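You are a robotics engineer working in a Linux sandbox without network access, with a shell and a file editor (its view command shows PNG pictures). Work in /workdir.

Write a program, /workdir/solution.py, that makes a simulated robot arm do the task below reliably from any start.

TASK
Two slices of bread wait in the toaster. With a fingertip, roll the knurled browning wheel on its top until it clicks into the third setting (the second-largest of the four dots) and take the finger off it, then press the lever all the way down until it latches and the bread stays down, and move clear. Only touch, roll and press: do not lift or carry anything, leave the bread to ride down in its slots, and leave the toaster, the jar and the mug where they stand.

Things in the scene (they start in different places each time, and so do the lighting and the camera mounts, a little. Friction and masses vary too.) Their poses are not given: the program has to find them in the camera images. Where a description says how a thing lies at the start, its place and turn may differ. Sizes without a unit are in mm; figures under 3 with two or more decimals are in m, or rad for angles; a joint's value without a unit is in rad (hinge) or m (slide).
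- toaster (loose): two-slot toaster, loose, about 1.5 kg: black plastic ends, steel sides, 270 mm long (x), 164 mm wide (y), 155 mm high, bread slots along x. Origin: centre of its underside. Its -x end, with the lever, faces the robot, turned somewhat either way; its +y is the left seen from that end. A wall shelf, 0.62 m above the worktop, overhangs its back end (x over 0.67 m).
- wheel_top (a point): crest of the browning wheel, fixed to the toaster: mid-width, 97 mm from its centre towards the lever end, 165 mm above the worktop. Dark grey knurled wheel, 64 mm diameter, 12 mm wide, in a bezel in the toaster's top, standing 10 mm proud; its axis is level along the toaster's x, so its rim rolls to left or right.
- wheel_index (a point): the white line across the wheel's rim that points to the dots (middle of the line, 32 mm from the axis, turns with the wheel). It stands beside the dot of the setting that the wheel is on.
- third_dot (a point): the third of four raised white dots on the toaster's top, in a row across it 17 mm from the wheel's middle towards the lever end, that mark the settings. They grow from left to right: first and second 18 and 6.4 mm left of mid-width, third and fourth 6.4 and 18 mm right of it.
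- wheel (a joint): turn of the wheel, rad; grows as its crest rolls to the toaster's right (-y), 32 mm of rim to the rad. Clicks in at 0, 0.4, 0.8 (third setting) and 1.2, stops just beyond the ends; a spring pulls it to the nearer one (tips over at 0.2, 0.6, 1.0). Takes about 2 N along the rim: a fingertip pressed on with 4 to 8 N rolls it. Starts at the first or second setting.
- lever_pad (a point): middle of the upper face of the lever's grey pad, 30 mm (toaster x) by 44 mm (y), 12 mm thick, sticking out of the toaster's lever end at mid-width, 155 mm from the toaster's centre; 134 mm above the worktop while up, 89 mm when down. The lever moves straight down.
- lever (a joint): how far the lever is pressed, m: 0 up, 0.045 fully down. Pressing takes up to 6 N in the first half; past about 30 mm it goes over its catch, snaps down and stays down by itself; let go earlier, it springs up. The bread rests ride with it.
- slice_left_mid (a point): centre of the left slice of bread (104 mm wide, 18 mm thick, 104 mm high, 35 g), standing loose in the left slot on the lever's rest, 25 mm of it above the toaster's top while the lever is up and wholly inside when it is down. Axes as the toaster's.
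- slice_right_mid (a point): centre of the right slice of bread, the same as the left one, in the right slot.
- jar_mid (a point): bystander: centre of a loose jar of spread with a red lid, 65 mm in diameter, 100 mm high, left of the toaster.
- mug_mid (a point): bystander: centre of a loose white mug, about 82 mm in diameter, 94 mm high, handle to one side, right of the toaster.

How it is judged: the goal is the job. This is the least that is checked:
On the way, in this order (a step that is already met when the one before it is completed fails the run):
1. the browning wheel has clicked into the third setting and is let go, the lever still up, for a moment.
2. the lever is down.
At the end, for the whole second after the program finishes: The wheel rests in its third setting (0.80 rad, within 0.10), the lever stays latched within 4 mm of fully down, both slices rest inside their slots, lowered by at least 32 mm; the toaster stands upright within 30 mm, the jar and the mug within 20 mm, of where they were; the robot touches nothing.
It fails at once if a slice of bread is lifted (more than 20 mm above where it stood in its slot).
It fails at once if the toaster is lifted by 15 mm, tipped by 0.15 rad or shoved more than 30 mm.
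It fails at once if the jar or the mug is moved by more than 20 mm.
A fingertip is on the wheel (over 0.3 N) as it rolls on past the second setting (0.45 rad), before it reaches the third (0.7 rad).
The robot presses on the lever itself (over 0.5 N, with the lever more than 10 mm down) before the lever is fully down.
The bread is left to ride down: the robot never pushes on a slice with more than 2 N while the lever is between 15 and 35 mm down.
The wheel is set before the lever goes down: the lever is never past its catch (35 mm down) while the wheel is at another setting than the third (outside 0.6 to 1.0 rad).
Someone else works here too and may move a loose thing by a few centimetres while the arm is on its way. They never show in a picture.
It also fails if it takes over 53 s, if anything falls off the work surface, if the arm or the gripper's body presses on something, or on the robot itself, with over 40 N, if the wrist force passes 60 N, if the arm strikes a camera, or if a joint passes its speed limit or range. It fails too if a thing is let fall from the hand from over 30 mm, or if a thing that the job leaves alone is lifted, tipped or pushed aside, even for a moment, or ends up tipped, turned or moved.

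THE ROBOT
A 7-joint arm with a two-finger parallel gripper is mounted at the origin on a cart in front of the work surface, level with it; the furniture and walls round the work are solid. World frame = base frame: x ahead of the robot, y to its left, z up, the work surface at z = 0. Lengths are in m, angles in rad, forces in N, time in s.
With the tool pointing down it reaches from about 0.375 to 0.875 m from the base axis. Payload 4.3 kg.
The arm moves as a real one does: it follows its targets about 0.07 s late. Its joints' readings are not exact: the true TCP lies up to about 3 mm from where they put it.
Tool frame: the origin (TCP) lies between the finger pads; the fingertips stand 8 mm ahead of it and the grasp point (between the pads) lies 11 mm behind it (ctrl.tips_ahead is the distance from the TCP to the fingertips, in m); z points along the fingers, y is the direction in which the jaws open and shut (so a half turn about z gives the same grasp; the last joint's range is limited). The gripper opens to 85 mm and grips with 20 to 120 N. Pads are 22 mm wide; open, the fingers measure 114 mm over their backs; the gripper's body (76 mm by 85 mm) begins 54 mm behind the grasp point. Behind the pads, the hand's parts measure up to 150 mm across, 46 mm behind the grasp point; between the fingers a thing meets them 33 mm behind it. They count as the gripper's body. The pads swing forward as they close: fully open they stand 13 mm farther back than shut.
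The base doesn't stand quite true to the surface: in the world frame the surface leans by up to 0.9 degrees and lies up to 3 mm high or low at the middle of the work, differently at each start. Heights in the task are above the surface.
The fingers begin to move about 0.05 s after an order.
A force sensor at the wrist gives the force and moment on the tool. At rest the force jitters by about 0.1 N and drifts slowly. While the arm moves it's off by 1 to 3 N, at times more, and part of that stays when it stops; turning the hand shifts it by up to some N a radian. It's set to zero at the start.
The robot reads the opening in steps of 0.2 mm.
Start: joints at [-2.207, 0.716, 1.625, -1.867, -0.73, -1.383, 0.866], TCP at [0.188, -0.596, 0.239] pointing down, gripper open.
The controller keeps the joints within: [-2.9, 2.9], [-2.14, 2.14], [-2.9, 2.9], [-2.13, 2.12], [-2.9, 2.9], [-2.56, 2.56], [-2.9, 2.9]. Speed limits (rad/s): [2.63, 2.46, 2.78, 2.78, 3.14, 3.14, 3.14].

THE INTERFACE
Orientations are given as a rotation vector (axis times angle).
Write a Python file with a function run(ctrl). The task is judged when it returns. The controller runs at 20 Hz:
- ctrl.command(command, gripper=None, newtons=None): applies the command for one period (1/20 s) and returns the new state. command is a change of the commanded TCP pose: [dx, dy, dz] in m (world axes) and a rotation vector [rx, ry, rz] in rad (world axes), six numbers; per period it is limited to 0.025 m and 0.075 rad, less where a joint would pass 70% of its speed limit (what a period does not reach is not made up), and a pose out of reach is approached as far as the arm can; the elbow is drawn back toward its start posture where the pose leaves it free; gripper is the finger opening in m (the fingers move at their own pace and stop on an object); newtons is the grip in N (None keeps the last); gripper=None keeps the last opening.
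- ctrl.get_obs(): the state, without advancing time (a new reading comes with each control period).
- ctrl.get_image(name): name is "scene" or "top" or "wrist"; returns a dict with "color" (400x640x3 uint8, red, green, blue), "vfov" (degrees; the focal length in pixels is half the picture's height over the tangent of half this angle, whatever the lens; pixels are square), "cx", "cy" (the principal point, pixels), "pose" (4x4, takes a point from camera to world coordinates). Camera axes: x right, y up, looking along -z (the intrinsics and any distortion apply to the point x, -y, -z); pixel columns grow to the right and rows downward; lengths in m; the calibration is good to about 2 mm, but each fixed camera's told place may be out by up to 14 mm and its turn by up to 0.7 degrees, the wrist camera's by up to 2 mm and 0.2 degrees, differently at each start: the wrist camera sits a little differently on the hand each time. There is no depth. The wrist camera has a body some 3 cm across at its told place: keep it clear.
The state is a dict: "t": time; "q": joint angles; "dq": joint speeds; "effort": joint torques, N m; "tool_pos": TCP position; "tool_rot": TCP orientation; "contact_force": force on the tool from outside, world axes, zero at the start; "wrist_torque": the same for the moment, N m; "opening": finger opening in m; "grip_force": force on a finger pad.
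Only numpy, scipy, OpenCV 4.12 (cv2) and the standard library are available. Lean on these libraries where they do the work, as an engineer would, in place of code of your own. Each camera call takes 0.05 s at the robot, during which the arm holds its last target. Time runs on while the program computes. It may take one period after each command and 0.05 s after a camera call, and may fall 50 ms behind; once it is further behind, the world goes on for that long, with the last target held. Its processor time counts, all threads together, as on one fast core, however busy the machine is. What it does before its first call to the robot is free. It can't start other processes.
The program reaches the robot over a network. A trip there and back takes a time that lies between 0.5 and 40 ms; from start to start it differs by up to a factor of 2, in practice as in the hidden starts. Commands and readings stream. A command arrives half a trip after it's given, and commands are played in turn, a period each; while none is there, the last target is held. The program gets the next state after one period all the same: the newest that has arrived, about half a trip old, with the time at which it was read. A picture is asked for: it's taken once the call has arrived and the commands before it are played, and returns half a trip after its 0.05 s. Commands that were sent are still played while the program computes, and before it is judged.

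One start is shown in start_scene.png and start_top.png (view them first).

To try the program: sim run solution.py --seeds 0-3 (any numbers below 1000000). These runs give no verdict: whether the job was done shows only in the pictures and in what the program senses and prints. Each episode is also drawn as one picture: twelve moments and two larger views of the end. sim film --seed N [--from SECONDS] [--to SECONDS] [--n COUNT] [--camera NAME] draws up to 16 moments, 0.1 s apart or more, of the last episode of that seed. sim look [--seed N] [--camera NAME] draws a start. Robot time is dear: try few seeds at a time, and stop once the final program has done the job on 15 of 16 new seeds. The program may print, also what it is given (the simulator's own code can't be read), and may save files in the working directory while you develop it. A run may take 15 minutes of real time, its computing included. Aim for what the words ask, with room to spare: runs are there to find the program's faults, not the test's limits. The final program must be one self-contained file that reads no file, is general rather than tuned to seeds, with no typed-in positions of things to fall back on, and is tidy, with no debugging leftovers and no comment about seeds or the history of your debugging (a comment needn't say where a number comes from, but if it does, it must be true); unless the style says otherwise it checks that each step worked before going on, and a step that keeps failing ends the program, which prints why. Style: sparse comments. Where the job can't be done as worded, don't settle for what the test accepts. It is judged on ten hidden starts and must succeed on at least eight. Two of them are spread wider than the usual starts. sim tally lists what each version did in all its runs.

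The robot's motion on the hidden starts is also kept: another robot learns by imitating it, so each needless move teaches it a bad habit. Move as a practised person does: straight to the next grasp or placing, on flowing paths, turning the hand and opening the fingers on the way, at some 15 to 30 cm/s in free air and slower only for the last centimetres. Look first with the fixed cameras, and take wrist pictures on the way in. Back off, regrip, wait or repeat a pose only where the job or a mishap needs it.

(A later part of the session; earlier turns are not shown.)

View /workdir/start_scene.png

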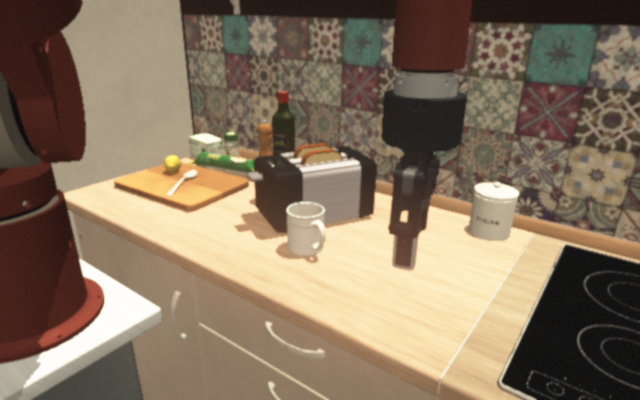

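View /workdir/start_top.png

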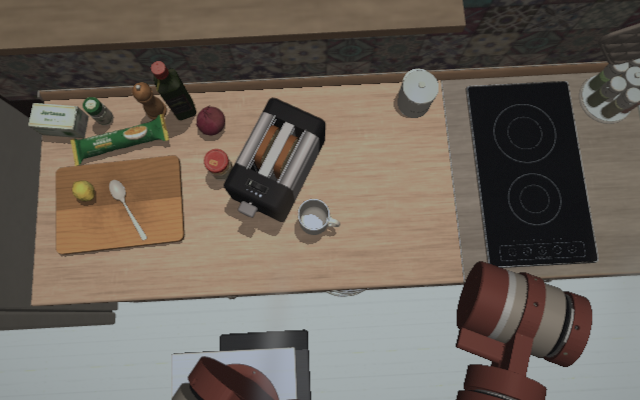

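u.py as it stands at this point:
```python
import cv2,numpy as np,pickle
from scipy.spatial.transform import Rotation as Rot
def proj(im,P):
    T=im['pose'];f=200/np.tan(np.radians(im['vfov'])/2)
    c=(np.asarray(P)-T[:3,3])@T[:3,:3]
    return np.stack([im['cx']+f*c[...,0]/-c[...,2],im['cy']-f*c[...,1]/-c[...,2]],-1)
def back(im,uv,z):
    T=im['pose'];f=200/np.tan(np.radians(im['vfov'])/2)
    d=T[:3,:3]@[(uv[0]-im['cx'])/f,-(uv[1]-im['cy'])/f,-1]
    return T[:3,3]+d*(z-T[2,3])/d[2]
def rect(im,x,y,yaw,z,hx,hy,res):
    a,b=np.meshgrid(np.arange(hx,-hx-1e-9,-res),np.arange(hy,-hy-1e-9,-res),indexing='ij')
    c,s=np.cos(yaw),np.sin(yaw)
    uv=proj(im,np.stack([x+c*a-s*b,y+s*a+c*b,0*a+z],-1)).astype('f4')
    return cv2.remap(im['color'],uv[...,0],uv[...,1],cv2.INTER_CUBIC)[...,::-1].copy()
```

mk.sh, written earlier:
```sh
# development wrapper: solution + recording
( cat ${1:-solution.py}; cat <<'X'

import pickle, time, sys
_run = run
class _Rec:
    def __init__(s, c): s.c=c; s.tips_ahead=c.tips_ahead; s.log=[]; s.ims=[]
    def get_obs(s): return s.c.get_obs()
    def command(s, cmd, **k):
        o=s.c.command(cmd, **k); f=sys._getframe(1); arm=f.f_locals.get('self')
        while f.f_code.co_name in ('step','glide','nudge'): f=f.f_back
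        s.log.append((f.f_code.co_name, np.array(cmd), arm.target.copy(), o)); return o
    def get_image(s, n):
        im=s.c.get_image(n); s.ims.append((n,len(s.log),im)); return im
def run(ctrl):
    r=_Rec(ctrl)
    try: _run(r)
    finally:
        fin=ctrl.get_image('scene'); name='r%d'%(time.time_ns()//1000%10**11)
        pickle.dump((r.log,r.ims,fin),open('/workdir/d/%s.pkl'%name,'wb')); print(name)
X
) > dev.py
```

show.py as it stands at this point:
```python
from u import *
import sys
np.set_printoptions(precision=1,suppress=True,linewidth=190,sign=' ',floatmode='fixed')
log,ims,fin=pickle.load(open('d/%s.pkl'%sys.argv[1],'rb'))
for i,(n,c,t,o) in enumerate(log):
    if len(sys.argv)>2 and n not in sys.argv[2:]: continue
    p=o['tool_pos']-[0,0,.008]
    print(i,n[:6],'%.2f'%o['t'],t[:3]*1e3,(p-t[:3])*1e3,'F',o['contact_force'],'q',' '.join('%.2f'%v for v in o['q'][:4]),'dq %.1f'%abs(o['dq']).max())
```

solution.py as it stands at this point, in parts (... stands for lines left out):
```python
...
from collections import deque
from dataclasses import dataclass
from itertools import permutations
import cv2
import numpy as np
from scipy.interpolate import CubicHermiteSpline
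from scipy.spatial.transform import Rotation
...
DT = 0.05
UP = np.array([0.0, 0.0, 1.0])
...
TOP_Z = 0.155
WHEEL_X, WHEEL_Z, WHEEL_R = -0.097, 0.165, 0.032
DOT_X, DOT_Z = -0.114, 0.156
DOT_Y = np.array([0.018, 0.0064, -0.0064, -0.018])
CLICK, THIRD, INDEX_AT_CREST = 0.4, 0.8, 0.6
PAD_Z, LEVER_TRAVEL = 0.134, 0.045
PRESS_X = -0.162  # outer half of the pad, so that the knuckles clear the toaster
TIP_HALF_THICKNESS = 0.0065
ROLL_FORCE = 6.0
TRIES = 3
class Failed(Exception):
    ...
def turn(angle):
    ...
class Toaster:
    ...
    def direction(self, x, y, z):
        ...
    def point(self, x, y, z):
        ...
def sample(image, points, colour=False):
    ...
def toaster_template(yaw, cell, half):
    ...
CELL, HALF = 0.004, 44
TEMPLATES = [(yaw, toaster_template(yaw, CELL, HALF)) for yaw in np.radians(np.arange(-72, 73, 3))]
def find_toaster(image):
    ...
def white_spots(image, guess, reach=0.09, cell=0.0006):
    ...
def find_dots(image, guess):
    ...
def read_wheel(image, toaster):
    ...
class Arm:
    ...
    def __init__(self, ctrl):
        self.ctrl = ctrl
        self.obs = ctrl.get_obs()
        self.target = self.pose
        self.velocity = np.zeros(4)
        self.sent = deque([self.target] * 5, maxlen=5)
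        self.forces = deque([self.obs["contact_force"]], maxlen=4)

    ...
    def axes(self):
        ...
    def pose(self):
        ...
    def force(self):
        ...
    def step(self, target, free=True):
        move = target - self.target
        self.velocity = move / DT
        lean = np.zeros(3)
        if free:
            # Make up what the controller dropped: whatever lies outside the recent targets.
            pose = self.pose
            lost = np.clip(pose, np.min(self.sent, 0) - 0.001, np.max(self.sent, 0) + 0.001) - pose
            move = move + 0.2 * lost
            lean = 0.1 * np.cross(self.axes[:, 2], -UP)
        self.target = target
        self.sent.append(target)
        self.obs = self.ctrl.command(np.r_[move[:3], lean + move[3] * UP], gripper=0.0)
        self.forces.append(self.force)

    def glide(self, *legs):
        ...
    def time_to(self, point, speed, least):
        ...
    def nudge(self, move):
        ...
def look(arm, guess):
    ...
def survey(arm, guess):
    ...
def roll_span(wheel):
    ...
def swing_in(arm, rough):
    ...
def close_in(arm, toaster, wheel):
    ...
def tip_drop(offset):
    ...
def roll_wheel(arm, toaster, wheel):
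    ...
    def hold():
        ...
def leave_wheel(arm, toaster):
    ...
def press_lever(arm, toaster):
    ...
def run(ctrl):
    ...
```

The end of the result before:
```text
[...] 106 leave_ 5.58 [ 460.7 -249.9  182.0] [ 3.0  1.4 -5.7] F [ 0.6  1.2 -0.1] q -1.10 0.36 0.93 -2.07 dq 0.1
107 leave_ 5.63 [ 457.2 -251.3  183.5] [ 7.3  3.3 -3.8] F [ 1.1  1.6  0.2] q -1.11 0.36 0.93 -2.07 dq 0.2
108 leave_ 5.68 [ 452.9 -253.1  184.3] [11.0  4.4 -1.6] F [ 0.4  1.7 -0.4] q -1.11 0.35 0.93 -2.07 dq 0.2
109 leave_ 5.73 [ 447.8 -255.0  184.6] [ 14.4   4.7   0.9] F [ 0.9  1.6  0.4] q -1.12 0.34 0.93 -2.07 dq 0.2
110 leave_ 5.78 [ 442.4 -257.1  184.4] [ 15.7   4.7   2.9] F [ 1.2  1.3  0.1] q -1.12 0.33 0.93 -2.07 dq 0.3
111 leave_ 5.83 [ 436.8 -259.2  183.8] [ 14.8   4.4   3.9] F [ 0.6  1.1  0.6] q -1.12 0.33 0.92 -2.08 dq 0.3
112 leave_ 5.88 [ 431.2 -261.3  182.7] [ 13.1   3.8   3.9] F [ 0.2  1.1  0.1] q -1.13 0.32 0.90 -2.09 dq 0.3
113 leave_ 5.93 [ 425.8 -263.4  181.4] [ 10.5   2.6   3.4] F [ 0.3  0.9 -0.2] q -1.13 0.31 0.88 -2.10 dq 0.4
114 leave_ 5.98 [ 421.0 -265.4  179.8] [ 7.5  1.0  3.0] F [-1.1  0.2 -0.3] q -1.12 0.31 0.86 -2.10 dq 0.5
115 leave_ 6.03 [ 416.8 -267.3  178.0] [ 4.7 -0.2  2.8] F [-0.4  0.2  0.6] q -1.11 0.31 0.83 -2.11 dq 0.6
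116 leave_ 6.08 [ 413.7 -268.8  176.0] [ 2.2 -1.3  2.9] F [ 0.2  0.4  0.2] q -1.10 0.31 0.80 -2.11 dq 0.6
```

```bash
cd /workdir; sed '/^def run/,$d; s/gripper=0.0)/gripper=self.opening, newtons=20)/; s/^        self.ctrl = ctrl/        self.ctrl = ctrl; self.opening=0.0/' solution.py > e1.py; cat >> e1.py <<'E'
def down(arm,zmin):
    zero=np.mean(arm.forces,0)[2]
    while arm.force[2]-zero<9 and arm.target[2]>zmin: arm.nudge(-0.004*DT*UP)
def dwell(arm,n):
    for _ in range(n): arm.nudge(0*UP)
def run(ctrl):
    arm = Arm(ctrl)
    rough = find_toaster(ctrl.get_image("top"))
    toaster, wheel = swing_in(arm, rough)
    toaster, wheel = close_in(arm, toaster, wheel)
    for op,bk in ((0,0),(.04,.003),(.07,.009)):
        arm.opening=op
        y=op/2+(.0033 if op else 0)
        arm.glide((toaster.point(WHEEL_X,y,WHEEL_Z+.012),toaster.yaw,np.zeros(3),.7),(toaster.point(WHEEL_X,y,WHEEL_Z+.003-bk),toaster.yaw,-.004*UP,.6))
        down(arm,toaster.origin[2]+WHEEL_Z-bk-.006)
        dwell(arm,12)
        ctrl.get_image('wrist')
        arm.glide((toaster.point(WHEEL_X,y,WHEEL_Z+.012),toaster.yaw,np.zeros(3),.6))
E
sh mk.sh e1.py; sim run dev.py --seeds 0 | tee o.txt; n=$(grep -o 'r[0-9]\{8,\}' o.txt); sed -i "s/'dq %.1f'%abs(o\['dq'\]).max()/'dq %.1f'%abs(o['dq']).max(),'%.1f'%(o['opening']*1e3)/" show.py; python3 show.py $n down dwell
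```

```bash
cd /workdir; python3 -c "
from u import *
np.set_printoptions(precision=1,suppress=True,linewidth=190,sign=' ',floatmode='fixed')
log,ims,fin=pickle.load(open('d/r17354533026.pkl','rb'))
for i in range(58,122):
    o=log[i][3];print(i,(o['q']-log[i-1][3]['q'])*1e3,o['effort'],o['contact_force'][2].round(1))
"
```

```text
seed 0: ran (14.43 s)
  peaks (forces smoothed over 0.04 s; joint_speed as a share of its limit): {'wrist_N': 19.78, 'joint_speed': 0.18}
  printed:
    r17424320848
seed 0 drawn, picture: /workdir/pics/film_9_0.png
1 run
79 down 4.23 [ 542.3 -276.7  169.0] [ 0.6 -0.6  1.8] F [-0.8 -0.7  0.1] q -1.42 0.81 1.63 -1.99 dq 0.0 0.0
80 down 4.28 [ 542.3 -276.7  168.8] [ 0.0 -0.2  1.3] F [-0.9 -0.4 -0.2] q -1.42 0.81 1.63 -1.99 dq 0.0 0.0
81 down 4.33 [ 542.3 -276.7  168.6] [-0.3  0.0  1.0] F [-1.1 -0.4 -0.1] q -1.42 0.81 1.63 -1.99 dq 0.0 0.0
82 down 4.38 [ 542.3 -276.7  168.4] [-0.3  0.1  0.9] F [-1.1 -0.5 -0.1] q -1.42 0.81 1.63 -1.99 dq 0.0 0.0
83 down 4.43 [ 542.3 -276.7  168.2] [-0.3  0.1  0.9] F [-1.0 -0.3 -0.1] q -1.42 0.81 1.63 -1.99 dq 0.0 0.0
84 down 4.48 [ 542.3 -276.7  168.0] [-0.3  0.1  0.8] F [-0.9 -0.3 -0.1] q -1.42 0.81 1.63 -1.99 dq 0.0 0.0
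85 down 4.53 [ 542.3 -276.7  167.8] [-0.3  0.1  0.7] F [-0.9 -0.3 -0.2] q -1.42 0.81 1.63 -1.99 dq 0.0 0.0
86 down 4.58 [ 542.3 -276.7  167.6] [-0.3  0.0  0.6] F [-0.8 -0.4  0.0] q -1.42 0.81 1.62 -1.99 dq 0.0 0.0
87 down 4.63 [ 542.3 -276.7  167.4] [-0.3  0.0  0.5] F [-0.8 -0.3  0.1] q -1.42 0.81 1.62 -1.99 dq 0.0 0.0
88 down 4.68 [ 542.3 -276.7  167.2] [-0.3  0.1  0.4] F [-1.2 -0.6  0.3] q -1.42 0.81 1.62 -1.99 dq 0.0 0.0
89 down 4.73 [ 542.3 -276.7  167.0] [-0.2  0.1  0.4] F [-0.8 -0.6  0.2] q -1.42 0.81 1.62 -1.99 dq 0.0 0.0
90 down 4.78 [ 542.3 -276.7  166.8] [-0.3  0.1  0.4] F [-1.0 -0.5 -0.1] q -1.42 0.81 1.62 -2.00 dq 0.0 0.0
91 down 4.83 [ 542.3 -276.7  166.6] [-0.4  0.2  0.5] F [-1.0 -0.5  0.0] q -1.42 0.81 1.62 -2.00 dq 0.0 0.0
92 down 4.88 [ 542.3 -276.7  166.4] [-0.5  0.2  0.5] F [-1.0 -0.4  0.1] q -1.42 0.81 1.62 -2.00 dq 0.0 0.0
93 down 4.93 [ 542.3 -276.7  166.2] [-0.6  0.2  0.6] F [-0.8 -0.2  0.1] q -1.42 0.81 1.62 -2.00 dq 0.0 0.0
94 down 4.98 [ 542.3 -276.7  166.0] [-0.6  0.1  0.7] F [-0.8 -0.3 -0.0] q -1.42 0.81 1.62 -2.00 dq 0.0 0.0
95 down 5.03 [ 542.3 -276.7  165.8] [-0.5  0.1  0.7] F [-0.9 -0.4 -0.0] q -1.42 0.81 1.62 -2.00 dq 0.0 0.0
96 down 5.08 [ 542.3 -276.7  165.6] [-0.5  0.1  0.8] F [-0.9 -0.5  0.0] q -1.42 0.81 1.61 -2.00 dq 0.0 0.0
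97 down 5.13 [ 542.3 -276.7  165.4] [-0.5  0.1  0.8] F [-1.3 -0.5  1.4] q -1.42 0.81 1.61 -2.00 dq 0.0 0.0
98 down 5.18 [ 542.3 -276.7  165.2] [-0.4  0.1  0.9] F [-2.0 -0.5  8.5] q -1.42 0.81 1.61 -2.00 dq 0.0 0.0
99 down 5.23 [ 542.3 -276.7  165.0] [-0.4  0.0  1.0] F [-2.9 -0.6 14.3] q -1.42 0.81 1.61 -2.00 dq 0.0 0.0
100 dwell 5.28 [ 542.3 -276.7  165.0] [-0.4  0.0  0.9] F [-3.9 -0.6 17.4] q -1.42 0.81 1.61 -2.00 dq 0.0 0.0
101 dwell 5.33 [ 542.3 -276.7  165.0] [-0.3  0.0  0.9] F [-4.7 -0.6 19.7] q -1.42 0.81 1.61 -2.00 dq 0.0 0.0
102 dwell 5.38 [ 542.3 -276.7  165.0] [-0.3 -0.0  0.9] F [-4.7 -0.4 19.8] q -1.42 0.81 1.61 -2.00 dq 0.0 0.0
103 dwell 5.43 [ 542.3 -276.7  165.0] [-0.3 -0.1  0.9] F [-5.0 -0.3 18.1] q -1.42 0.81 1.61 -2.00 dq 0.0 0.0
104 dwell 5.48 [ 542.3 -276.7  165.0] [-0.3 -0.2  0.9] F [-5.0 -0.4 17.2] q -1.42 0.81 1.61 -2.00 dq 0.0 0.0
105 dwell 5.53 [ 542.3 -276.7  165.0] [-0.3 -0.3  0.9] F [-5.0 -0.4 16.8] q -1.42 0.81 1.61 -2.00 dq 0.0 0.0
106 dwell 5.58 [ 542.3 -276.7  165.0] [-0.3 -0.4  0.9] F [-5.1 -0.3 17.2] q -1.42 0.81 1.61 -2.00 dq 0.0 0.0
107 dwell 5.63 [ 542.3 -276.7  165.0] [-0.3 -0.5  0.9] F [-5.3 -0.2 17.4] q -1.42 0.80 1.61 -2.00 dq 0.0 0.0
108 dwell 5.68 [ 542.3 -276.7  165.0] [-0.3 -0.6  0.9] F [-5.2 -0.1 17.5] q -1.42 0.80 1.61 -2.00 dq 0.0 0.0
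109 dwell 5.73 [ 542.3 -276.7  165.0] [-0.2 -0.6  0.9] F [-5.4 -0.2 17.6] q -1.42 0.80 1.61 -2.00 dq 0.0 0.0
110 dwell 5.78 [ 542.3 -276.7  165.0] [-0.2 -0.7  0.9] F [-5.7 -0.2 17.3] q -1.42 0.80 1.61 -2.00 dq 0.0 0.0
111 dwell 5.83 [ 542.3 -276.7  165.0] [-0.2 -0.8  0.9] F [-5.8  0.0 17.2] q -1.41 0.80 1.61 -2.00 dq 0.0 0.0
150 down 7.87 [ 539.9 -253.6  166.0] [-0.6 -0.5  0.0] F [-0.8 -0.4  0.1] q -1.40 0.78 1.61 -2.03 dq 0.0 39.9
151 down 7.92 [ 539.9 -253.6  165.8] [-0.4 -0.4 -0.2] F [-0.9  0.0  0.1] q -1.40 0.78 1.61 -2.03 dq 0.0 39.9
152 down 7.97 [ 539.9 -253.6  165.6] [-0.2 -0.4 -0.0] F [-0.9 -0.5  0.2] q -1.40 0.78 1.61 -2.03 dq 0.0 39.9
153 down 8.02 [ 539.9 -253.6  165.4] [-0.1 -0.5  0.2] F [-0.9 -0.6  0.2] q -1.40 0.78 1.61 -2.03 dq 0.0 39.9
154 down 8.07 [ 539.9 -253.6  165.2] [ 0.0 -0.6  0.4] F [-1.0 -0.3  0.2] q -1.40 0.78 1.61 -2.03 dq 0.0 39.9
155 down 8.12 [ 539.9 -253.6  165.0] [ 0.1 -0.7  0.6] F [-1.0 -0.3  0.2] q -1.40 0.78 1.61 -2.03 dq 0.0 39.9
156 down 8.17 [ 539.9 -253.6  164.8] [ 0.2 -0.9  0.7] F [-1.0 -0.4  0.2] q -1.40 0.78 1.61 -2.03 dq 0.0 39.9
157 down 8.22 [ 539.9 -253.6  164.6] [ 0.1 -1.2  0.8] F [-1.0 -0.4  0.2] q -1.40 0.78 1.61 -2.03 dq 0.0 39.9
158 down 8.27 [ 539.9 -253.6  164.4] [-0.0 -1.4  0.7] F [-0.9 -0.3  0.1] q -1.40 0.78 1.61 -2.03 dq 0.0 39.9
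159 down 8.32 [ 539.9 -253.6  164.2] [-0.2 -1.4  0.6] F [-1.0 -0.4  0.2] q -1.40 0.78 1.61 -2.03 dq 0.0 39.9
160 down 8.37 [ 539.9 -253.6  164.0] [-0.3 -1.3  0.6] F [-0.7 -0.7  3.7] q -1.40 0.78 1.61 -2.03 dq 0.0 39.9
161 down 8.42 [ 539.9 -253.6  163.8] [-0.2 -1.3  0.7] F [-2.3 -0.6  7.7] q -1.40 0.78 1.61 -2.03 dq 0.0 39.9
162 down 8.47 [ 539.9 -253.6  163.6] [-0.1 -1.3  0.9] F [-3.8 -0.5  8.8] q -1.40 0.78 1.61 -2.03 dq 0.0 39.9
163 down 8.52 [ 539.9 -253.6  163.4] [-0.1 -1.3  1.1] F [-4.2 -0.5 10.4] q -1.40 0.78 1.61 -2.03 dq 0.0 40.1
164 dwell 8.57 [ 539.9 -253.6  163.4] [-0.1 -1.4  1.0] F [-4.0 -0.4 14.0] q -1.40 0.78 1.61 -2.03 dq 0.0 40.1
165 dwell 8.62 [ 539.9 -253.6  163.4] [-0.1 -1.5  0.9] F [-4.8 -0.8 17.8] q -1.40 0.78 1.61 -2.03 dq 0.0 40.1
166 dwell 8.67 [ 539.9 -253.6  163.4] [-0.1 -1.6  0.9] F [-5.4 -0.8 19.2] q -1.40 0.78 1.61 -2.03 dq 0.0 40.1
167 dwell 8.72 [ 539.9 -253.6  163.4] [-0.1 -1.6  0.9] F [-5.5 -0.7 19.4] q -1.40 0.78 1.61 -2.03 dq 0.0 40.1
168 dwell 8.77 [ 539.9 -253.6  163.4] [-0.1 -1.6  0.9] F [-5.5 -0.6 19.3] q -1.40 0.78 1.61 -2.03 dq 0.0 40.1
169 dwell 8.82 [ 539.9 -253.6  163.4] [-0.1 -1.6  0.9] F [-5.7 -0.6 19.2] q -1.40 0.78 1.61 -2.03 dq 0.0 40.1
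170 dwell 8.87 [ 539.9 -253.6  163.4] [-0.1 -1.6  0.9] F [-5.5 -0.6 19.3] q -1.40 0.78 1.61 -2.03 dq 0.0 40.1
171 dwell 8.92 [ 539.9 -253.6  163.4] [-0.0 -1.6  0.9] F [-5.6 -0.7 19.3] q -1.40 0.78 1.61 -2.03 dq 0.0 40.1
172 dwell 8.97 [ 539.9 -253.6  163.4] [-0.1 -1.6  0.9] F [-5.6 -0.6 19.4] q -1.40 0.78 1.61 -2.03 dq 0.0 40.1
173 dwell 9.02 [ 539.9 -253.6  163.4] [-0.1 -1.6  0.9] F [-5.4 -0.6 19.4] q -1.40 0.78 1.61 -2.03 dq 0.0 40.1
174 dwell 9.07 [ 539.9 -253.6  163.4] [-0.0 -1.6  0.9] F [-5.5 -0.7 19.2] q -1.40 0.78 1.61 -2.03 dq 0.0 40.1
175 dwell 9.12 [ 539.9 -253.6  163.4] [-0.1 -1.6  0.9] F [-5.5 -0.7 19.2] q -1.40 0.78 1.61 -2.03 dq 0.0 40.1
214 down 11.15 [ 538.4 -238.6  160.0] [-0.6  0.1 -0.4] F [-1.1 -0.4 -0.4] q -1.38 0.77 1.60 -2.06 dq 0.0 69.9
215 down 11.20 [ 538.4 -238.6  159.8] [-0.4  0.2 -0.6] F [-1.0 -0.3 -0.2] q -1.38 0.77 1.60 -2.06 dq 0.0 69.9
216 down 11.25 [ 538.4 -238.6  159.6] [-0.3  0.1 -0.5] F [-1.0 -0.4 -0.1] q -1.38 0.77 1.60 -2.06 dq 0.0 69.9
217 down 11.30 [ 538.4 -238.6  159.4] [-0.2  0.1 -0.3] F [-1.0 -0.5  0.1] q -1.38 0.77 1.60 -2.06 dq 0.0 69.9
218 down 11.35 [ 538.4 -238.6  159.2] [-0.1  0.0 -0.1] F [-1.1 -0.4 -0.0] q -1.38 0.77 1.60 -2.06 dq 0.0 69.9
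219 down 11.40 [ 538.4 -238.6  159.0] [ 0.1 -0.0  0.2] F [-1.1 -0.5  0.2] q -1.38 0.77 1.60 -2.06 dq 0.0 69.9
220 down 11.45 [ 538.4 -238.6  158.8] [ 0.3 -0.1  0.4] F [-1.1 -0.4 -0.1] q -1.38 0.77 1.60 -2.06 dq 0.0 69.9
221 down 11.50 [ 538.4 -238.6  158.6] [ 0.5 -0.3  0.6] F [-1.0 -0.3 -0.3] q -1.38 0.77 1.60 -2.06 dq 0.0 69.9
222 down 11.55 [ 538.4 -238.6  158.4] [ 0.4 -0.5  0.7] F [-0.8 -0.2  0.1] q -1.38 0.77 1.60 -2.06 dq 0.0 69.9
223 down 11.60 [ 538.4 -238.6  158.2] [ 0.2 -0.7  0.6] F [-1.0 -0.4  0.1] q -1.38 0.77 1.60 -2.06 dq 0.0 69.9
224 down 11.65 [ 538.4 -238.6  158.0] [-0.1 -0.9  0.5] F [-0.9 -0.4  0.4] q -1.38 0.77 1.60 -2.06 dq 0.0 69.9
225 down 11.70 [ 538.4 -238.6  157.8] [-0.2 -1.0  0.5] F [ 0.3 -0.3  7.0] q -1.38 0.77 1.60 -2.06 dq 0.0 69.9
226 down 11.75 [ 538.4 -238.6  157.6] [-0.0 -1.0  0.7] F [-2.2 -0.6  9.6] q -1.38 0.77 1.60 -2.06 dq 0.0 69.9
227 dwell 11.80 [ 538.4 -238.6  157.6] [ 0.0 -1.0  0.6] F [-3.6 -0.5 10.5] q -1.38 0.77 1.60 -2.06 dq 0.0 69.9
228 dwell 11.85 [ 538.4 -238.6  157.6] [ 0.1 -1.0  0.6] F [-4.3 -0.9 12.5] q -1.38 0.77 1.60 -2.06 dq 0.0 69.9
229 dwell 11.90 [ 538.4 -238.6  157.6] [ 0.1 -1.0  0.6] F [-4.2 -0.8 13.4] q -1.38 0.77 1.60 -2.06 dq 0.0 69.9
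230 dwell 11.95 [ 538.4 -238.6  157.6] [ 0.1 -1.0  0.6] F [-4.3 -0.7 13.2] q -1.38 0.77 1.60 -2.06 dq 0.0 69.9
231 dwell 12.00 [ 538.4 -238.6  157.6] [ 0.1 -1.0  0.6] F [-4.3 -0.6 13.5] q -1.38 0.77 1.60 -2.06 dq 0.0 69.9
232 dwell 12.05 [ 538.4 -238.6  157.6] [ 0.1 -1.0  0.6] F [-4.5 -0.7 13.4] q -1.38 0.77 1.60 -2.06 dq 0.0 69.9
233 dwell 12.10 [ 538.4 -238.6  157.6] [ 0.1 -1.0  0.6] F [-4.4 -0.8 13.3] q -1.38 0.77 1.60 -2.06 dq 0.0 69.9
234 dwell 12.15 [ 538.4 -238.6  157.6] [ 0.1 -1.0  0.6] F [-4.3 -0.7 13.4] q -1.38 0.77 1.60 -2.06 dq 0.0 69.9
235 dwell 12.20 [ 538.4 -238.6  157.6] [ 0.1 -1.0  0.6] F [-4.2 -0.6 13.5] q -1.38 0.77 1.60 -2.06 dq 0.0 69.9
236 dwell 12.25 [ 538.4 -238.6  157.6] [ 0.1 -1.0  0.6] F [-4.2 -0.6 13.4] q -1.38 0.77 1.60 -2.06 dq 0.0 69.9
237 dwell 12.30 [ 538.4 -238.6  157.6] [ 0.1 -1.0  0.6] F [-4.4 -0.6 13.3] q -1.38 0.77 1.60 -2.06 dq 0.0 69.9
238 dwell 12.35 [ 538.4 -238.6  157.6] [ 0.1 -1.0  0.6] F [-4.2 -0.7 13.4] q -1.38 0.77 1.60 -2.06 dq 0.0 69.9
```

```text
58 [  8.9   5.9 -10.8   0.6  -8.6   3.0   1.9] [ 32.8 -49.7   2.1  54.5  -7.4   4.7   0.6] -0.3
59 [  9.2   6.1 -11.2   2.0  -7.4   1.9   1.6] [ 24.7 -59.9  11.4  55.3  -7.7   5.3   0.7] -0.6
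60 [  8.9   5.9 -10.3   3.3  -6.4   1.5   1.4] [ 17.9 -68.3  16.6  51.0  -8.6   5.7   0.7] -0.3
61 [ 8.1  5.4 -8.8  4.1 -6.1  1.7  1.2] [ 13.0 -74.6  17.7  44.2  -9.0   5.8   0.7] -0.4
62 [ 7.1  4.8 -7.3  4.0 -6.0  1.9  1.0] [ 10.5 -78.8  16.1  38.3  -8.6   5.6   0.7] -0.4
63 [ 5.9  3.9 -6.0  3.2 -5.7  2.0  0.8] [ 10.1 -81.1  13.5  35.2  -7.8   5.4   0.7] 0.2
64 [ 4.7  3.1 -5.0  2.1 -4.9  1.9  0.6] [ 10.5 -82.4  11.7  35.0  -7.2   5.3   0.7] -0.0
65 [ 3.6  2.2 -4.3  1.0 -3.9  1.6  0.5] [ 10.4 -83.5  11.5  36.3  -6.8   5.3   0.7] -0.4
66 [ 2.5  1.3 -3.6  0.2 -2.7  1.4  0.4] [  9.0 -85.2  13.2  36.6  -6.6   5.5   0.7] -0.2
67 [ 1.4  0.4 -2.8  0.0 -1.4  1.4  0.2] [  8.9 -83.4  14.8  33.1  -6.7   5.6   0.7] -0.7
68 [ 0.4 -0.0 -1.9  0.0 -0.5  1.4  0.0] [ 15.7 -88.3  12.3  29.5  -7.7   5.6   0.7] -0.0
69 [ 0.0  0.0 -1.3  0.0 -0.2  1.5 -0.0] [ 20.1 -90.9   8.7  25.6  -8.5   5.6   0.7] -0.2
70 [ 0.0  0.0 -1.2 -0.0 -0.5  1.5 -0.0] [ 24.8 -92.5   6.0  21.3  -8.7   5.5   0.7] 0.0
71 [ 0.0 -0.0 -1.4 -0.0 -0.8  1.5 -0.0] [ 27.9 -93.5   5.1  16.5  -8.3   5.5   0.7] 0.2
72 [ 0.4  0.0 -1.7  0.0 -0.9  1.4  0.0] [ 27.4 -94.2   5.8  11.3  -8.1   5.6   0.7] 0.0
73 [ 0.7  0.0 -2.0 -0.0 -0.8  1.4 -0.0] [ 26.1 -94.4   7.1   5.6  -8.0   5.6   0.7] -0.3
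74 [ 0.9 -0.0 -2.0  0.0 -0.7  1.4  0.0] [ 24.7 -94.2   8.2  -0.7  -8.1   5.6   0.7] 0.2
75 [ 0.9  0.0 -1.9 -0.2 -0.7  1.4 -0.0] [ 23.5 -93.5   8.7  -4.5  -8.2   5.6   0.8] 0.3
76 [ 1.0  0.0 -1.8 -0.8 -0.7  1.4  0.0] [ 22.8 -92.2   8.6  -4.1  -8.2   5.5   0.8] 0.1
77 [ 0.9 -0.0 -1.7 -1.4 -0.7  1.4  0.5] [ 22.4 -90.4   8.1  -1.6  -8.2   5.5   0.6] 0.2
78 [ 0.8 -0.0 -1.6 -1.6 -0.7  1.3 -0.0] [ 22.3 -88.1   7.7   1.1  -8.2   5.5   0.6] -0.1
79 [ 0.8  0.0 -1.6 -1.5 -0.7  1.3  0.0] [ 22.3 -85.2   7.4   2.8  -8.2   5.6   0.7] 0.1
80 [ 0.7 -0.0 -1.6 -1.1 -0.7  1.3 -0.0] [ 22.5 -81.6   7.3   3.2  -8.2   5.5   0.7] -0.2
81 [ 0.7  0.0 -1.6 -0.8 -0.8  1.3 -0.0] [ 22.7 -77.4   7.4   2.5  -8.3   5.5   0.8] -0.1
82 [ 0.6 -0.0 -1.6 -0.5 -0.8  1.3  0.5] [ 22.9 -72.5   7.4   1.3  -8.2   5.5   0.6] 2.7
83 [ 0.6 -0.0 -1.5 -0.3 -0.8  1.3  0.1] [ 22.6 -67.9   6.2  -0.3  -8.2   5.6   0.7] 12.0
84 [ 0.6 -0.0 -1.2 -0.2 -0.5  1.0 -0.0] [ 20.0 -73.7   6.0  -0.4  -7.9   5.7   0.6] 20.4
85 [ 0.5 -0.0 -0.7 -0.0 -0.0  0.5 -0.0] [ 17.6 -87.7   6.0   1.0  -6.8   6.0   0.5] 24.4
86 [ 0.2 -0.0 -0.1 -0.0  0.0  0.1  0.0] [  17.6 -103.5    5.7    3.8   -4.5    6.2    0.2] 24.8
87 [-0.0 -0.0 -0.0 -0.0 -0.0 -0.0 -0.0] [  16.1 -117.1    6.6    6.6   -1.9    6.2   -0.1] 24.9
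88 [ 0.0 -0.2 -0.0 -0.0  0.0  0.0  0.0] [  14.5 -122.4    7.5    9.2    0.6    6.1   -0.4] 23.4
89 [-0.0 -0.5 -0.0 -0.0 -0.0 -0.0 -0.0] [  13.1 -122.4    8.4   11.9    3.2    6.0   -0.7] 19.0
90 [-0.0 -0.9 -0.0 -0.0  0.0 -0.0 -0.6] [  11.6 -120.5    9.3   14.6    5.3    5.9   -0.7] 12.5
91 [ 0.0 -1.0 -0.0 -0.0  0.7  0.0 -1.0] [  10.2 -118.8   10.1   17.2    5.3    5.7   -0.7] 5.9
92 [-0.0 -1.1 -0.0 -0.0  1.2  0.0 -0.8] [   9.4 -115.2    9.5   20.0    4.6    5.7   -0.7] 1.0
93 [ 0.0 -1.0 -0.0  0.0  1.3  0.0 -1.4] [   7.3 -113.4    6.5   26.1    5.3    5.9   -0.7] 0.0
94 [ 0.0 -0.7 -0.1  0.0  1.4  0.0 -1.6] [   5.2 -109.7    3.1   33.3    4.4    6.1   -0.7] -0.0
95 [-0.0 -0.4 -0.7 -0.0  1.0 -0.0 -1.7] [   2.0 -108.5    2.5   42.6    3.8    6.3   -0.7] -0.0
96 [ 0.0 -0.1 -1.3  0.2  0.4  0.0 -1.9] [  -2.3 -107.2    3.9   50.3    3.9    6.3   -0.7] 0.3
97 [-0.0 -0.0 -1.6  1.3  0.0  0.5 -2.2] [  -7.4 -100.1    5.1   51.4    3.5    4.8   -0.7] 3.7
98 [-0.0  0.0 -1.8  2.4  0.0  0.1 -2.4] [-13.3 -90.3   6.0  49.1   2.5   4.3  -0.7] 4.9
99 [-0.0  0.0 -1.8  3.1 -0.0  0.0 -2.7] [-21.0 -80.3   7.6  46.5   1.4   3.1  -0.7] 2.9
100 [-0.0  0.0 -1.7  3.4 -0.0  0.0 -3.0] [-29.0 -67.7   8.2  43.5  -0.1   1.6  -0.7] -0.2
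101 [-0.2  0.0 -1.6  3.4  0.0 -0.0 -3.1] [-30.4 -52.3   7.4  41.3  -2.2  -0.3  -0.7] -0.1
102 [-0.6  0.4 -1.6  3.1 -0.0  0.0 -3.2] [-28.8 -43.6   5.8  40.1  -5.2  -2.2  -0.7] 0.2
103 [-0.9  1.0 -1.7  2.7  0.0 -0.0 -3.2] [-26.9 -43.9   5.2  40.6  -9.0  -4.3  -0.7] -0.0
104 [-1.0  1.7 -1.9  2.4 -0.6 -0.0 -3.3] [-25.2 -50.0   5.8  41.9 -10.5  -6.6  -0.7] 0.0
105 [-1.0  2.0 -1.9  2.4 -1.9 -0.8 -3.2] [-23.7 -57.5   5.4  41.8  -9.0  -6.6  -0.7] 18.2
106 [-0.9  2.0 -1.6  2.8 -2.6 -1.5 -3.2] [-22.6 -62.4   1.5  37.6  -6.1  -5.5  -0.7] 34.2
107 [-0.8  1.6 -1.3  3.1 -1.8 -1.8 -3.3] [-24.8 -71.4   2.4  36.6  -4.6  -4.4  -0.7] 32.3
108 [-0.9  0.9 -1.1  3.0 -0.3 -1.8 -3.6] [-24.0 -71.6   3.8  36.7  -4.8  -4.1  -0.7] 18.4
109 [-0.9  0.4 -1.1  2.7  0.0 -1.1 -3.4] [-22.8 -69.0   6.2  38.3  -4.3  -4.9  -0.7] 5.0
110 [-0.8  0.1 -1.2  2.3  0.0 -0.8 -3.2] [-22.2 -66.7   8.5  40.5  -3.8  -5.7  -0.7] 0.1
111 [-0.7  0.0 -1.1  2.0  0.0 -1.0 -2.8] [-20.2 -58.0   7.2  39.8  -4.7  -5.8  -0.6] -0.1
112 [-0.4  0.2 -1.2  1.6 -0.0 -1.2 -2.2] [-19.5 -53.5   5.9  38.8  -6.8  -5.1  -0.7] 0.3
113 [-0.1  0.6 -1.4  1.2  0.0 -0.7 -1.7] [-19.7 -56.1   6.4  38.7  -9.1  -4.9  -0.6] 0.2
114 [ 0.0  0.9 -1.6  0.8 -0.5 -0.1 -1.3] [-17.5 -62.1   7.7  39.1  -9.5  -5.0  -0.7] 2.8
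115 [-0.0  0.9 -1.4  0.6 -1.4  0.0 -0.9] [-14.7 -66.9   7.5  37.8  -7.5  -4.5  -0.7] 10.0
116 [-0.0  0.6 -1.0  0.5 -1.6 -0.0 -0.6] [-13.0 -71.2   6.8  36.0  -5.2  -3.7  -0.7] 12.6
117 [ 0.0  0.2 -0.7  0.4 -0.6  0.0 -0.4] [-13.6 -76.2   7.3  36.0  -4.5  -3.3  -0.7] 12.6
118 [-0.0  0.0 -0.3  0.3 -0.0 -0.0 -0.5] [-14.7 -87.8   6.7  36.9  -3.0  -3.1  -0.7] 12.0
119 [ 0.0  0.0 -0.0  0.2  0.0 -0.0 -0.6] [-15.1 -97.9   6.5  38.1  -1.2  -3.1  -0.7] 10.5
120 [ 0.0 -0.0 -0.0  0.3  0.0 -0.0 -0.7] [  -8.7 -107.6    6.3   43.0    1.0   -4.2   -0.7] 8.3
121 [-0.0  0.0 -0.0  0.8  0.0 -0.1 -1.1] [   1.6 -121.6    7.5   49.6    4.3   -6.3   -0.7] 4.1
```

```bash
cd /workdir; cat > ik.py <<'E'
from u import *
np.set_printoptions(precision=3,suppress=True,linewidth=190)
AX=np.array([[0,0,1],[0,1,0],[0,0,1],[0,-1,0],[0,0,1],[0,-1,0],[0,0,1.]])
OFF=np.array([[0,0,.3646],[0,.1106,0],[0,0,.4922],[0,-.09,0],[0,0,.3912],[0,-.0692,0],[0,0,.3648]])
Q0=np.array([-2.207,0.716,1.625,-1.867,-0.73,-1.383,0.866]);HI=np.array([2.9,2.14,2.9,2.12,2.9,2.56,2.9]);LO=-HI.copy();LO[3]=-2.13
VM=np.array([2.63,2.46,2.78,2.78,3.14,3.14,3.14])
def fk(q):
    R=np.eye(3);p=np.zeros(3);a=[];o=[]
    for j in range(7):
        a.append(R@AX[j]);o.append(p);R=R@cv2.Rodrigues(AX[j]*q[j])[0];p=p+R@OFF[j]
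    a=np.array(a);return p,R@np.diag([-1,-1,1]),np.vstack([np.cross(a,p-np.array(o)).T,a.T])
def ikstep(q,pt,Rt,k,n,lam):
    q1=q.copy()
    for it in range(n):
        p,R,J=fk(q1);e=np.r_[pt-p,cv2.Rodrigues(Rt@R.T)[0].ravel()]
        Ji=J.T@np.linalg.inv(J@J.T+lam**2*np.eye(6))
        d=Ji@e
        if it==0:d+=(np.eye(7)-np.linalg.pinv(J)@J)@(Q0-q1)*k
        q1=np.clip(q1+d,LO,HI)
    s=max(1,np.max(abs(q1-q)/(VM*.035)));return q+(q1-q)/s
def play(cmds,k,n,lam):
    q=Q0.copy();out=[]
    for c in cmds:
        p,R,_=fk(q);q=ikstep(q,p+c[:3],cv2.Rodrigues(c[3:])[0]@R,k,n,lam);out.append(q)
    return np.array(out)
if __name__=='__main__':
  for f in ('r17354533026','r17353922667'):
    log=pickle.load(open('d/%s.pkl'%f,'rb'))[0];Q=np.array([l[3]['q'] for l in log]);print(fk(Q[0])[0],log[0][3]['tool_pos'])
    for k in (0,.005,.01,.02,.05,.1):
      for n in (3,10,30):
        M=play([l[1] for l in log],k,n,.02);print(f,k,n,np.abs(M[:-2]-Q[2:]).mean().round(4),M[80]-Q[82],(fk(M[80])[0]-fk(Q[82])[0])*1e3)
E
python3 ik.py
```

```text
[ 0.187 -0.596  0.239] [ 0.187 -0.596  0.239]
r17354533026 0 3 0.0425 [-0.023  0.081  0.089 -0.008 -0.049 -0.088  0.051] [ 0.239  0.314 -0.452]
r17354533026 0 10 0.0425 [-0.023  0.081  0.089 -0.008 -0.049 -0.088  0.051] [ 0.24   0.314 -0.452]
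r17354533026 0 30 0.0425 [-0.023  0.081  0.089 -0.008 -0.049 -0.088  0.051] [ 0.24   0.314 -0.452]
r17354533026 0.005 3 0.0421 [-0.023  0.08   0.087 -0.008 -0.048 -0.087  0.05 ] [ 0.239  0.314 -0.452]
r17354533026 0.005 10 0.0421 [-0.023  0.08   0.087 -0.008 -0.048 -0.087  0.05 ] [ 0.24   0.314 -0.452]
r17354533026 0.005 30 0.0421 [-0.023  0.08   0.087 -0.008 -0.048 -0.087  0.05 ] [ 0.24   0.314 -0.452]
r17354533026 0.01 3 0.0419 [-0.022  0.079  0.087 -0.008 -0.048 -0.086  0.05 ] [ 0.239  0.314 -0.452]
r17354533026 0.01 10 0.0419 [-0.022  0.079  0.087 -0.008 -0.048 -0.086  0.05 ] [ 0.24   0.314 -0.452]
r17354533026 0.01 30 0.0419 [-0.022  0.079  0.087 -0.008 -0.048 -0.086  0.05 ] [ 0.24   0.314 -0.452]
r17354533026 0.02 3 0.0418 [-0.022  0.079  0.087 -0.008 -0.048 -0.086  0.05 ] [ 0.239  0.314 -0.452]
r17354533026 0.02 10 0.0418 [-0.022  0.079  0.087 -0.008 -0.048 -0.086  0.05 ] [ 0.24   0.314 -0.452]
r17354533026 0.02 30 0.0418 [-0.022  0.079  0.087 -0.008 -0.048 -0.086  0.05 ] [ 0.24   0.314 -0.452]
r17354533026 0.05 3 0.0418 [-0.023  0.081  0.088 -0.008 -0.049 -0.088  0.051] [ 0.239  0.314 -0.452]
r17354533026 0.05 10 0.0418 [-0.023  0.081  0.088 -0.008 -0.049 -0.088  0.051] [ 0.24   0.314 -0.452]
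r17354533026 0.05 30 0.0418 [-0.023  0.081  0.088 -0.008 -0.049 -0.088  0.051] [ 0.24   0.314 -0.452]
r17354533026 0.1 3 0.0418 [-0.023  0.082  0.09  -0.008 -0.049 -0.089  0.052] [ 0.239  0.314 -0.452]
r17354533026 0.1 10 0.0418 [-0.023  0.082  0.09  -0.008 -0.049 -0.089  0.052] [ 0.24   0.314 -0.452]
r17354533026 0.1 30 0.0418 [-0.023  0.082  0.09  -0.008 -0.049 -0.089  0.052] [ 0.24   0.314 -0.452]
[ 0.187 -0.596  0.239] [ 0.187 -0.596  0.239]
r17353922667 0 3 0.3869 [-0.564  0.465  1.043 -0.004 -0.384 -0.486  0.579] [ 62.2   -16.513  56.973]
r17353922667 0 10 0.3824 [-0.564  0.453  1.034 -0.004 -0.379 -0.474  0.571] [ 62.332 -16.513  56.919]
r17353922667 0 30 0.3677 [-0.563  0.413  1.003 -0.004 -0.359 -0.433  0.546] [ 62.585 -16.456  56.608]
r17353922667 0.005 3 0.3908 [-0.564  0.476  1.051 -0.004 -0.39  -0.498  0.586] [ 62.117 -16.517  57.015]
r17353922667 0.005 10 0.3873 [-0.564  0.467  1.044 -0.004 -0.385 -0.488  0.58 ] [ 62.276 -16.531  56.998]
r17353922667 0.005 30 0.376 [-0.563  0.436  1.022 -0.004 -0.371 -0.457  0.561] [ 62.664 -16.535  56.85 ]
r17353922667 0.01 3 0.3934 [-0.563  0.483  1.057 -0.004 -0.393 -0.505  0.59 ] [ 62.016 -16.508  57.025]
r17353922667 0.01 10 0.3906 [-0.563  0.476  1.051 -0.004 -0.39  -0.498  0.586] [ 62.187 -16.531  57.032]
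r17353922667 0.01 30 0.3818 [-0.563  0.453  1.034 -0.004 -0.38  -0.474  0.572] [ 62.648 -16.574  56.989]
r17353922667 0.02 3 0.3965 [-0.563  0.491  1.062 -0.004 -0.396 -0.513  0.595] [ 61.802 -16.473  56.993]
r17353922667 0.02 10 0.3946 [-0.563  0.487  1.059 -0.004 -0.395 -0.509  0.592] [ 61.977 -16.504  57.026]
r17353922667 0.02 30 0.3888 [-0.563  0.473  1.049 -0.004 -0.389 -0.494  0.584] [ 62.487 -16.587  57.098]
r17353922667 0.05 3 0.3995 [-0.563  0.497  1.066 -0.004 -0.397 -0.519  0.597] [ 61.287 -16.352  56.812]
r17353922667 0.05 10 0.3987 [-0.563  0.495  1.065 -0.004 -0.397 -0.518  0.597] [ 61.432 -16.386  56.861]
r17353922667 0.05 30 0.3963 [-0.563  0.492  1.063 -0.004 -0.397 -0.514  0.595] [ 61.869 -16.484  57.006]
r17353922667 0.1 3 0.4007 [-0.564  0.497  1.065 -0.004 -0.396 -0.519  0.597] [ 60.865 -16.231  56.616]
r17353922667 0.1 10 0.4003 [-0.563  0.497  1.065 -0.004 -0.396 -0.519  0.597] [ 60.963 -16.257  56.655]
r17353922667 0.1 30 0.3991 [-0.563  0.496  1.065 -0.004 -0.397 -0.518  0.597] [ 61.257 -16.333  56.773]
```

```bash
cd /workdir; cat > ik2.py <<'E'
from ik import *
from scipy.optimize import least_squares
# null-space condition in slow, unconstrained stretches, and reach against elbow swivel
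for f in ('r17354533026','r17424320848'):
    log=pickle.load(open('d/%s.pkl'%f,'rb'))[0]
    for l in log[::12]:
        q=l[3]['q'];J=fk(q)[2];n=np.linalg.svd(J)[2][-1];n*=np.sign(n[2]);print(q-Q0,n,round(n@(q-Q0),3))
for z in (.25,.175,.097):
    q=np.array([-1.6,.7,1.9,-2.12,-.7,-1.37,.3])
    print('z',z)
    for q3 in np.arange(2.2,-1.3,-.3):
        def res(v):
            qq=np.r_[v[0],v[1],q3,-2.12,v[2:]];p,R,_=fk(qq);return np.r_[p[1],p[2]-z,cv2.Rodrigues(R@np.diag([1,-1,-1]))[0].ravel()]
        v=least_squares(res,q[[0,1,4,5,6]]).x;q=np.r_[v[:2],q3,-2.12,v[2:]];print(q,fk(q)[0][0].round(3))
E
python3 ik2.py
```

```text
[-0.     0.    -0.001 -0.     0.    -0.    -0.   ] [-0.192  0.42   0.596 -0.076 -0.332 -0.422  0.37 ] -0.0
[ 0.052 -0.002  0.079 -0.043  0.009 -0.018 -0.132] [-0.147  0.455  0.565 -0.063 -0.325 -0.449  0.376] -0.005
[ 0.255  0.021  0.199 -0.076  0.016 -0.077 -0.423] [-0.066  0.5    0.513 -0.045 -0.314 -0.489  0.378] -0.028
[ 0.523  0.051  0.215 -0.06  -0.005 -0.11  -0.621] [-0.05   0.505  0.507 -0.041 -0.312 -0.502  0.367] -0.06
[ 0.66   0.029  0.164 -0.132 -0.008 -0.018 -0.506] [-0.092  0.496  0.516 -0.047 -0.305 -0.496  0.371] -0.131
[ 0.749  0.071  0.07  -0.16  -0.075  0.044 -0.442] [-0.144  0.475  0.539 -0.055 -0.298 -0.501  0.346] -0.18
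[ 0.783  0.092  0.025 -0.145 -0.108  0.063 -0.438] [-0.164  0.461  0.551 -0.06  -0.303 -0.501  0.333] -0.208
[ 0.793  0.092  0.005 -0.153 -0.117  0.079 -0.437] [-0.175  0.456  0.555 -0.062 -0.301 -0.499  0.331] -0.233
[ 0.793  0.086  0.002 -0.153 -0.111  0.08  -0.445] [-0.178  0.454  0.557 -0.063 -0.301 -0.496  0.334] -0.246
[ 0.787  0.096 -0.018 -0.12  -0.118  0.075 -0.482] [-0.185  0.445  0.564 -0.066 -0.311 -0.489  0.33 ] -0.263
[ 0.784  0.1   -0.029 -0.107 -0.122  0.07  -0.5  ] [-0.189  0.441  0.568 -0.068 -0.313 -0.486  0.328] -0.273
[ 0.724  0.035  0.029 -0.153 -0.057  0.082 -0.512] [-0.174  0.454  0.558 -0.063 -0.306 -0.477  0.357] -0.289
[-0.     0.    -0.001 -0.     0.    -0.    -0.   ] [-0.192  0.42   0.596 -0.076 -0.332 -0.422  0.37 ] -0.0
[ 0.052 -0.002  0.079 -0.043  0.009 -0.018 -0.132] [-0.147  0.455  0.565 -0.063 -0.325 -0.449  0.376] -0.005
[ 0.255  0.021  0.199 -0.076  0.016 -0.077 -0.423] [-0.066  0.5    0.513 -0.045 -0.314 -0.489  0.378] -0.028
[ 0.523  0.051  0.215 -0.06  -0.005 -0.11  -0.621] [-0.05   0.505  0.507 -0.041 -0.312 -0.502  0.367] -0.06
[ 0.66   0.029  0.164 -0.132 -0.008 -0.018 -0.506] [-0.092  0.496  0.516 -0.047 -0.305 -0.496  0.371] -0.131
[ 0.744  0.073  0.07  -0.151 -0.075  0.038 -0.451] [-0.143  0.474  0.54  -0.055 -0.3   -0.5    0.346] -0.179
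[ 0.775  0.096  0.023 -0.119 -0.106  0.045 -0.468] [-0.163  0.459  0.554 -0.061 -0.308 -0.496  0.333] -0.207
[ 0.785  0.096  0.001 -0.128 -0.115  0.06  -0.468] [-0.175  0.453  0.559 -0.063 -0.306 -0.495  0.33 ] -0.234
[ 0.789  0.093 -0.01  -0.129 -0.115  0.07  -0.47 ] [-0.182  0.448  0.563 -0.065 -0.306 -0.491  0.331] -0.254
[ 0.792  0.089 -0.017 -0.129 -0.115  0.075 -0.473] [-0.187  0.445  0.565 -0.066 -0.307 -0.489  0.332] -0.268
[ 0.791  0.075 -0.015 -0.126 -0.094  0.077 -0.483] [-0.189  0.443  0.567 -0.067 -0.309 -0.48   0.341] -0.288
[ 0.785  0.056 -0.001 -0.126 -0.075  0.073 -0.472] [-0.185  0.444  0.567 -0.067 -0.31  -0.474  0.349] -0.289
[ 0.799  0.046  0.002 -0.153 -0.07   0.098 -0.446] [-0.187  0.446  0.564 -0.066 -0.307 -0.474  0.353] -0.3
[ 0.807  0.061 -0.016 -0.162 -0.091  0.109 -0.438] [-0.194  0.443  0.565 -0.067 -0.304 -0.48   0.345] -0.304
[ 0.809  0.061 -0.02  -0.164 -0.095  0.11  -0.436] [-0.196  0.442  0.566 -0.067 -0.303 -0.481  0.343] -0.306
[ 0.809  0.061 -0.02  -0.164 -0.095  0.11  -0.436] [-0.196  0.442  0.566 -0.067 -0.303 -0.481  0.343] -0.306
[ 0.796  0.04   0.001 -0.15  -0.064  0.097 -0.448] [-0.189  0.444  0.566 -0.067 -0.308 -0.471  0.355] -0.307
[ 0.807  0.028  0.012 -0.173 -0.055  0.11  -0.425] [-0.187  0.447  0.562 -0.066 -0.304 -0.472  0.36 ] -0.309
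[ 0.824  0.054 -0.021 -0.19  -0.089  0.133 -0.406] [-0.2    0.442  0.565 -0.067 -0.299 -0.48   0.348] -0.319
[ 0.825  0.054 -0.024 -0.192 -0.094  0.136 -0.404] [-0.202  0.441  0.565 -0.067 -0.298 -0.482  0.346] -0.32
[ 0.825  0.054 -0.024 -0.192 -0.095  0.136 -0.404] [-0.202  0.441  0.565 -0.067 -0.298 -0.482  0.346] -0.32
z 0.25
[-1.114  1.052  2.2   -2.12  -0.794 -1.749  1.251] 0.538
[-1.181  0.602  1.9   -2.12  -0.591 -1.293  0.965] 0.533
[-1.106  0.308  1.6   -2.12  -0.354 -1.059  0.675] 0.516
[-0.932  0.187  1.3   -2.12  -0.217 -0.982  0.485] 0.495
[-0.719  0.137  1.    -2.12  -0.142 -0.952  0.359] 0.471
[-0.485  0.115  0.7   -2.12  -0.092 -0.936  0.267] 0.442
[-0.233  0.106  0.4   -2.12  -0.052 -0.925  0.196] 0.411
[ 0.038  0.106  0.1   -2.12  -0.013 -0.916  0.146] 0.377
[ 0.33   0.116 -0.2   -2.12   0.029 -0.908  0.113] 0.344
[ 0.64   0.14  -0.5   -2.12   0.086 -0.9    0.091] 0.314
[ 0.955  0.194 -0.8   -2.12   0.179 -0.893  0.051] 0.287
[ 1.21   0.325 -1.1   -2.12   0.37  -0.904 -0.103] 0.262
z 0.175
[-0.994  1.383  2.2   -2.12  -1.045 -1.978  1.298] 0.572
[-1.048  0.998  1.9   -2.12  -0.921 -1.52   1.152] 0.573
[-0.996  0.673  1.6   -2.12  -0.744 -1.167  0.959] 0.563
[-0.855  0.476  1.3   -2.12  -0.567 -0.966  0.76 ] 0.545
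[-0.665  0.372  1.    -2.12  -0.416 -0.858  0.583] 0.52
[-0.449  0.319  0.7   -2.12  -0.287 -0.795  0.429] 0.49
[-0.215  0.297  0.4   -2.12  -0.167 -0.754  0.292] 0.456
[ 0.034  0.298  0.1   -2.12  -0.044 -0.726  0.163] 0.42
[ 0.293  0.322 -0.2   -2.12   0.097 -0.708  0.03 ] 0.383
[ 0.553  0.379 -0.5   -2.12   0.277 -0.705 -0.13 ] 0.346
[ 0.784  0.49  -0.8   -2.12   0.526 -0.738 -0.359] 0.312
[ 0.921  0.697 -1.1   -2.12   0.85  -0.865 -0.7  ] 0.281
z 0.097
[-0.927  1.661  2.2   -2.12  -1.293 -2.149  1.247] 0.591
[-0.986  1.306  1.9   -2.12  -1.171 -1.701  1.205] 0.595
[-0.948  0.968  1.6   -2.12  -1.028 -1.292  1.103] 0.59
[-0.825  0.73   1.3   -2.12  -0.87  -0.999  0.96 ] 0.576
[-0.647  0.589  1.    -2.12  -0.702 -0.809  0.794] 0.554
[-0.439  0.513  0.7   -2.12  -0.524 -0.684  0.616] 0.524
[-0.21   0.48   0.4   -2.12  -0.325 -0.599  0.42 ] 0.488
[ 0.031  0.482  0.1   -2.12  -0.09  -0.544  0.196] 0.447
[ 0.274  0.518 -0.2   -2.12   0.199 -0.521 -0.073] 0.403
[ 0.499  0.599 -0.5   -2.12   0.544 -0.549 -0.401] 0.358
[ 0.676  0.747 -0.8   -2.12   0.91  -0.665 -0.763] 0.321
[ 0.771  0.995 -1.1   -2.12   1.229 -0.916 -1.09 ] 0.298
```

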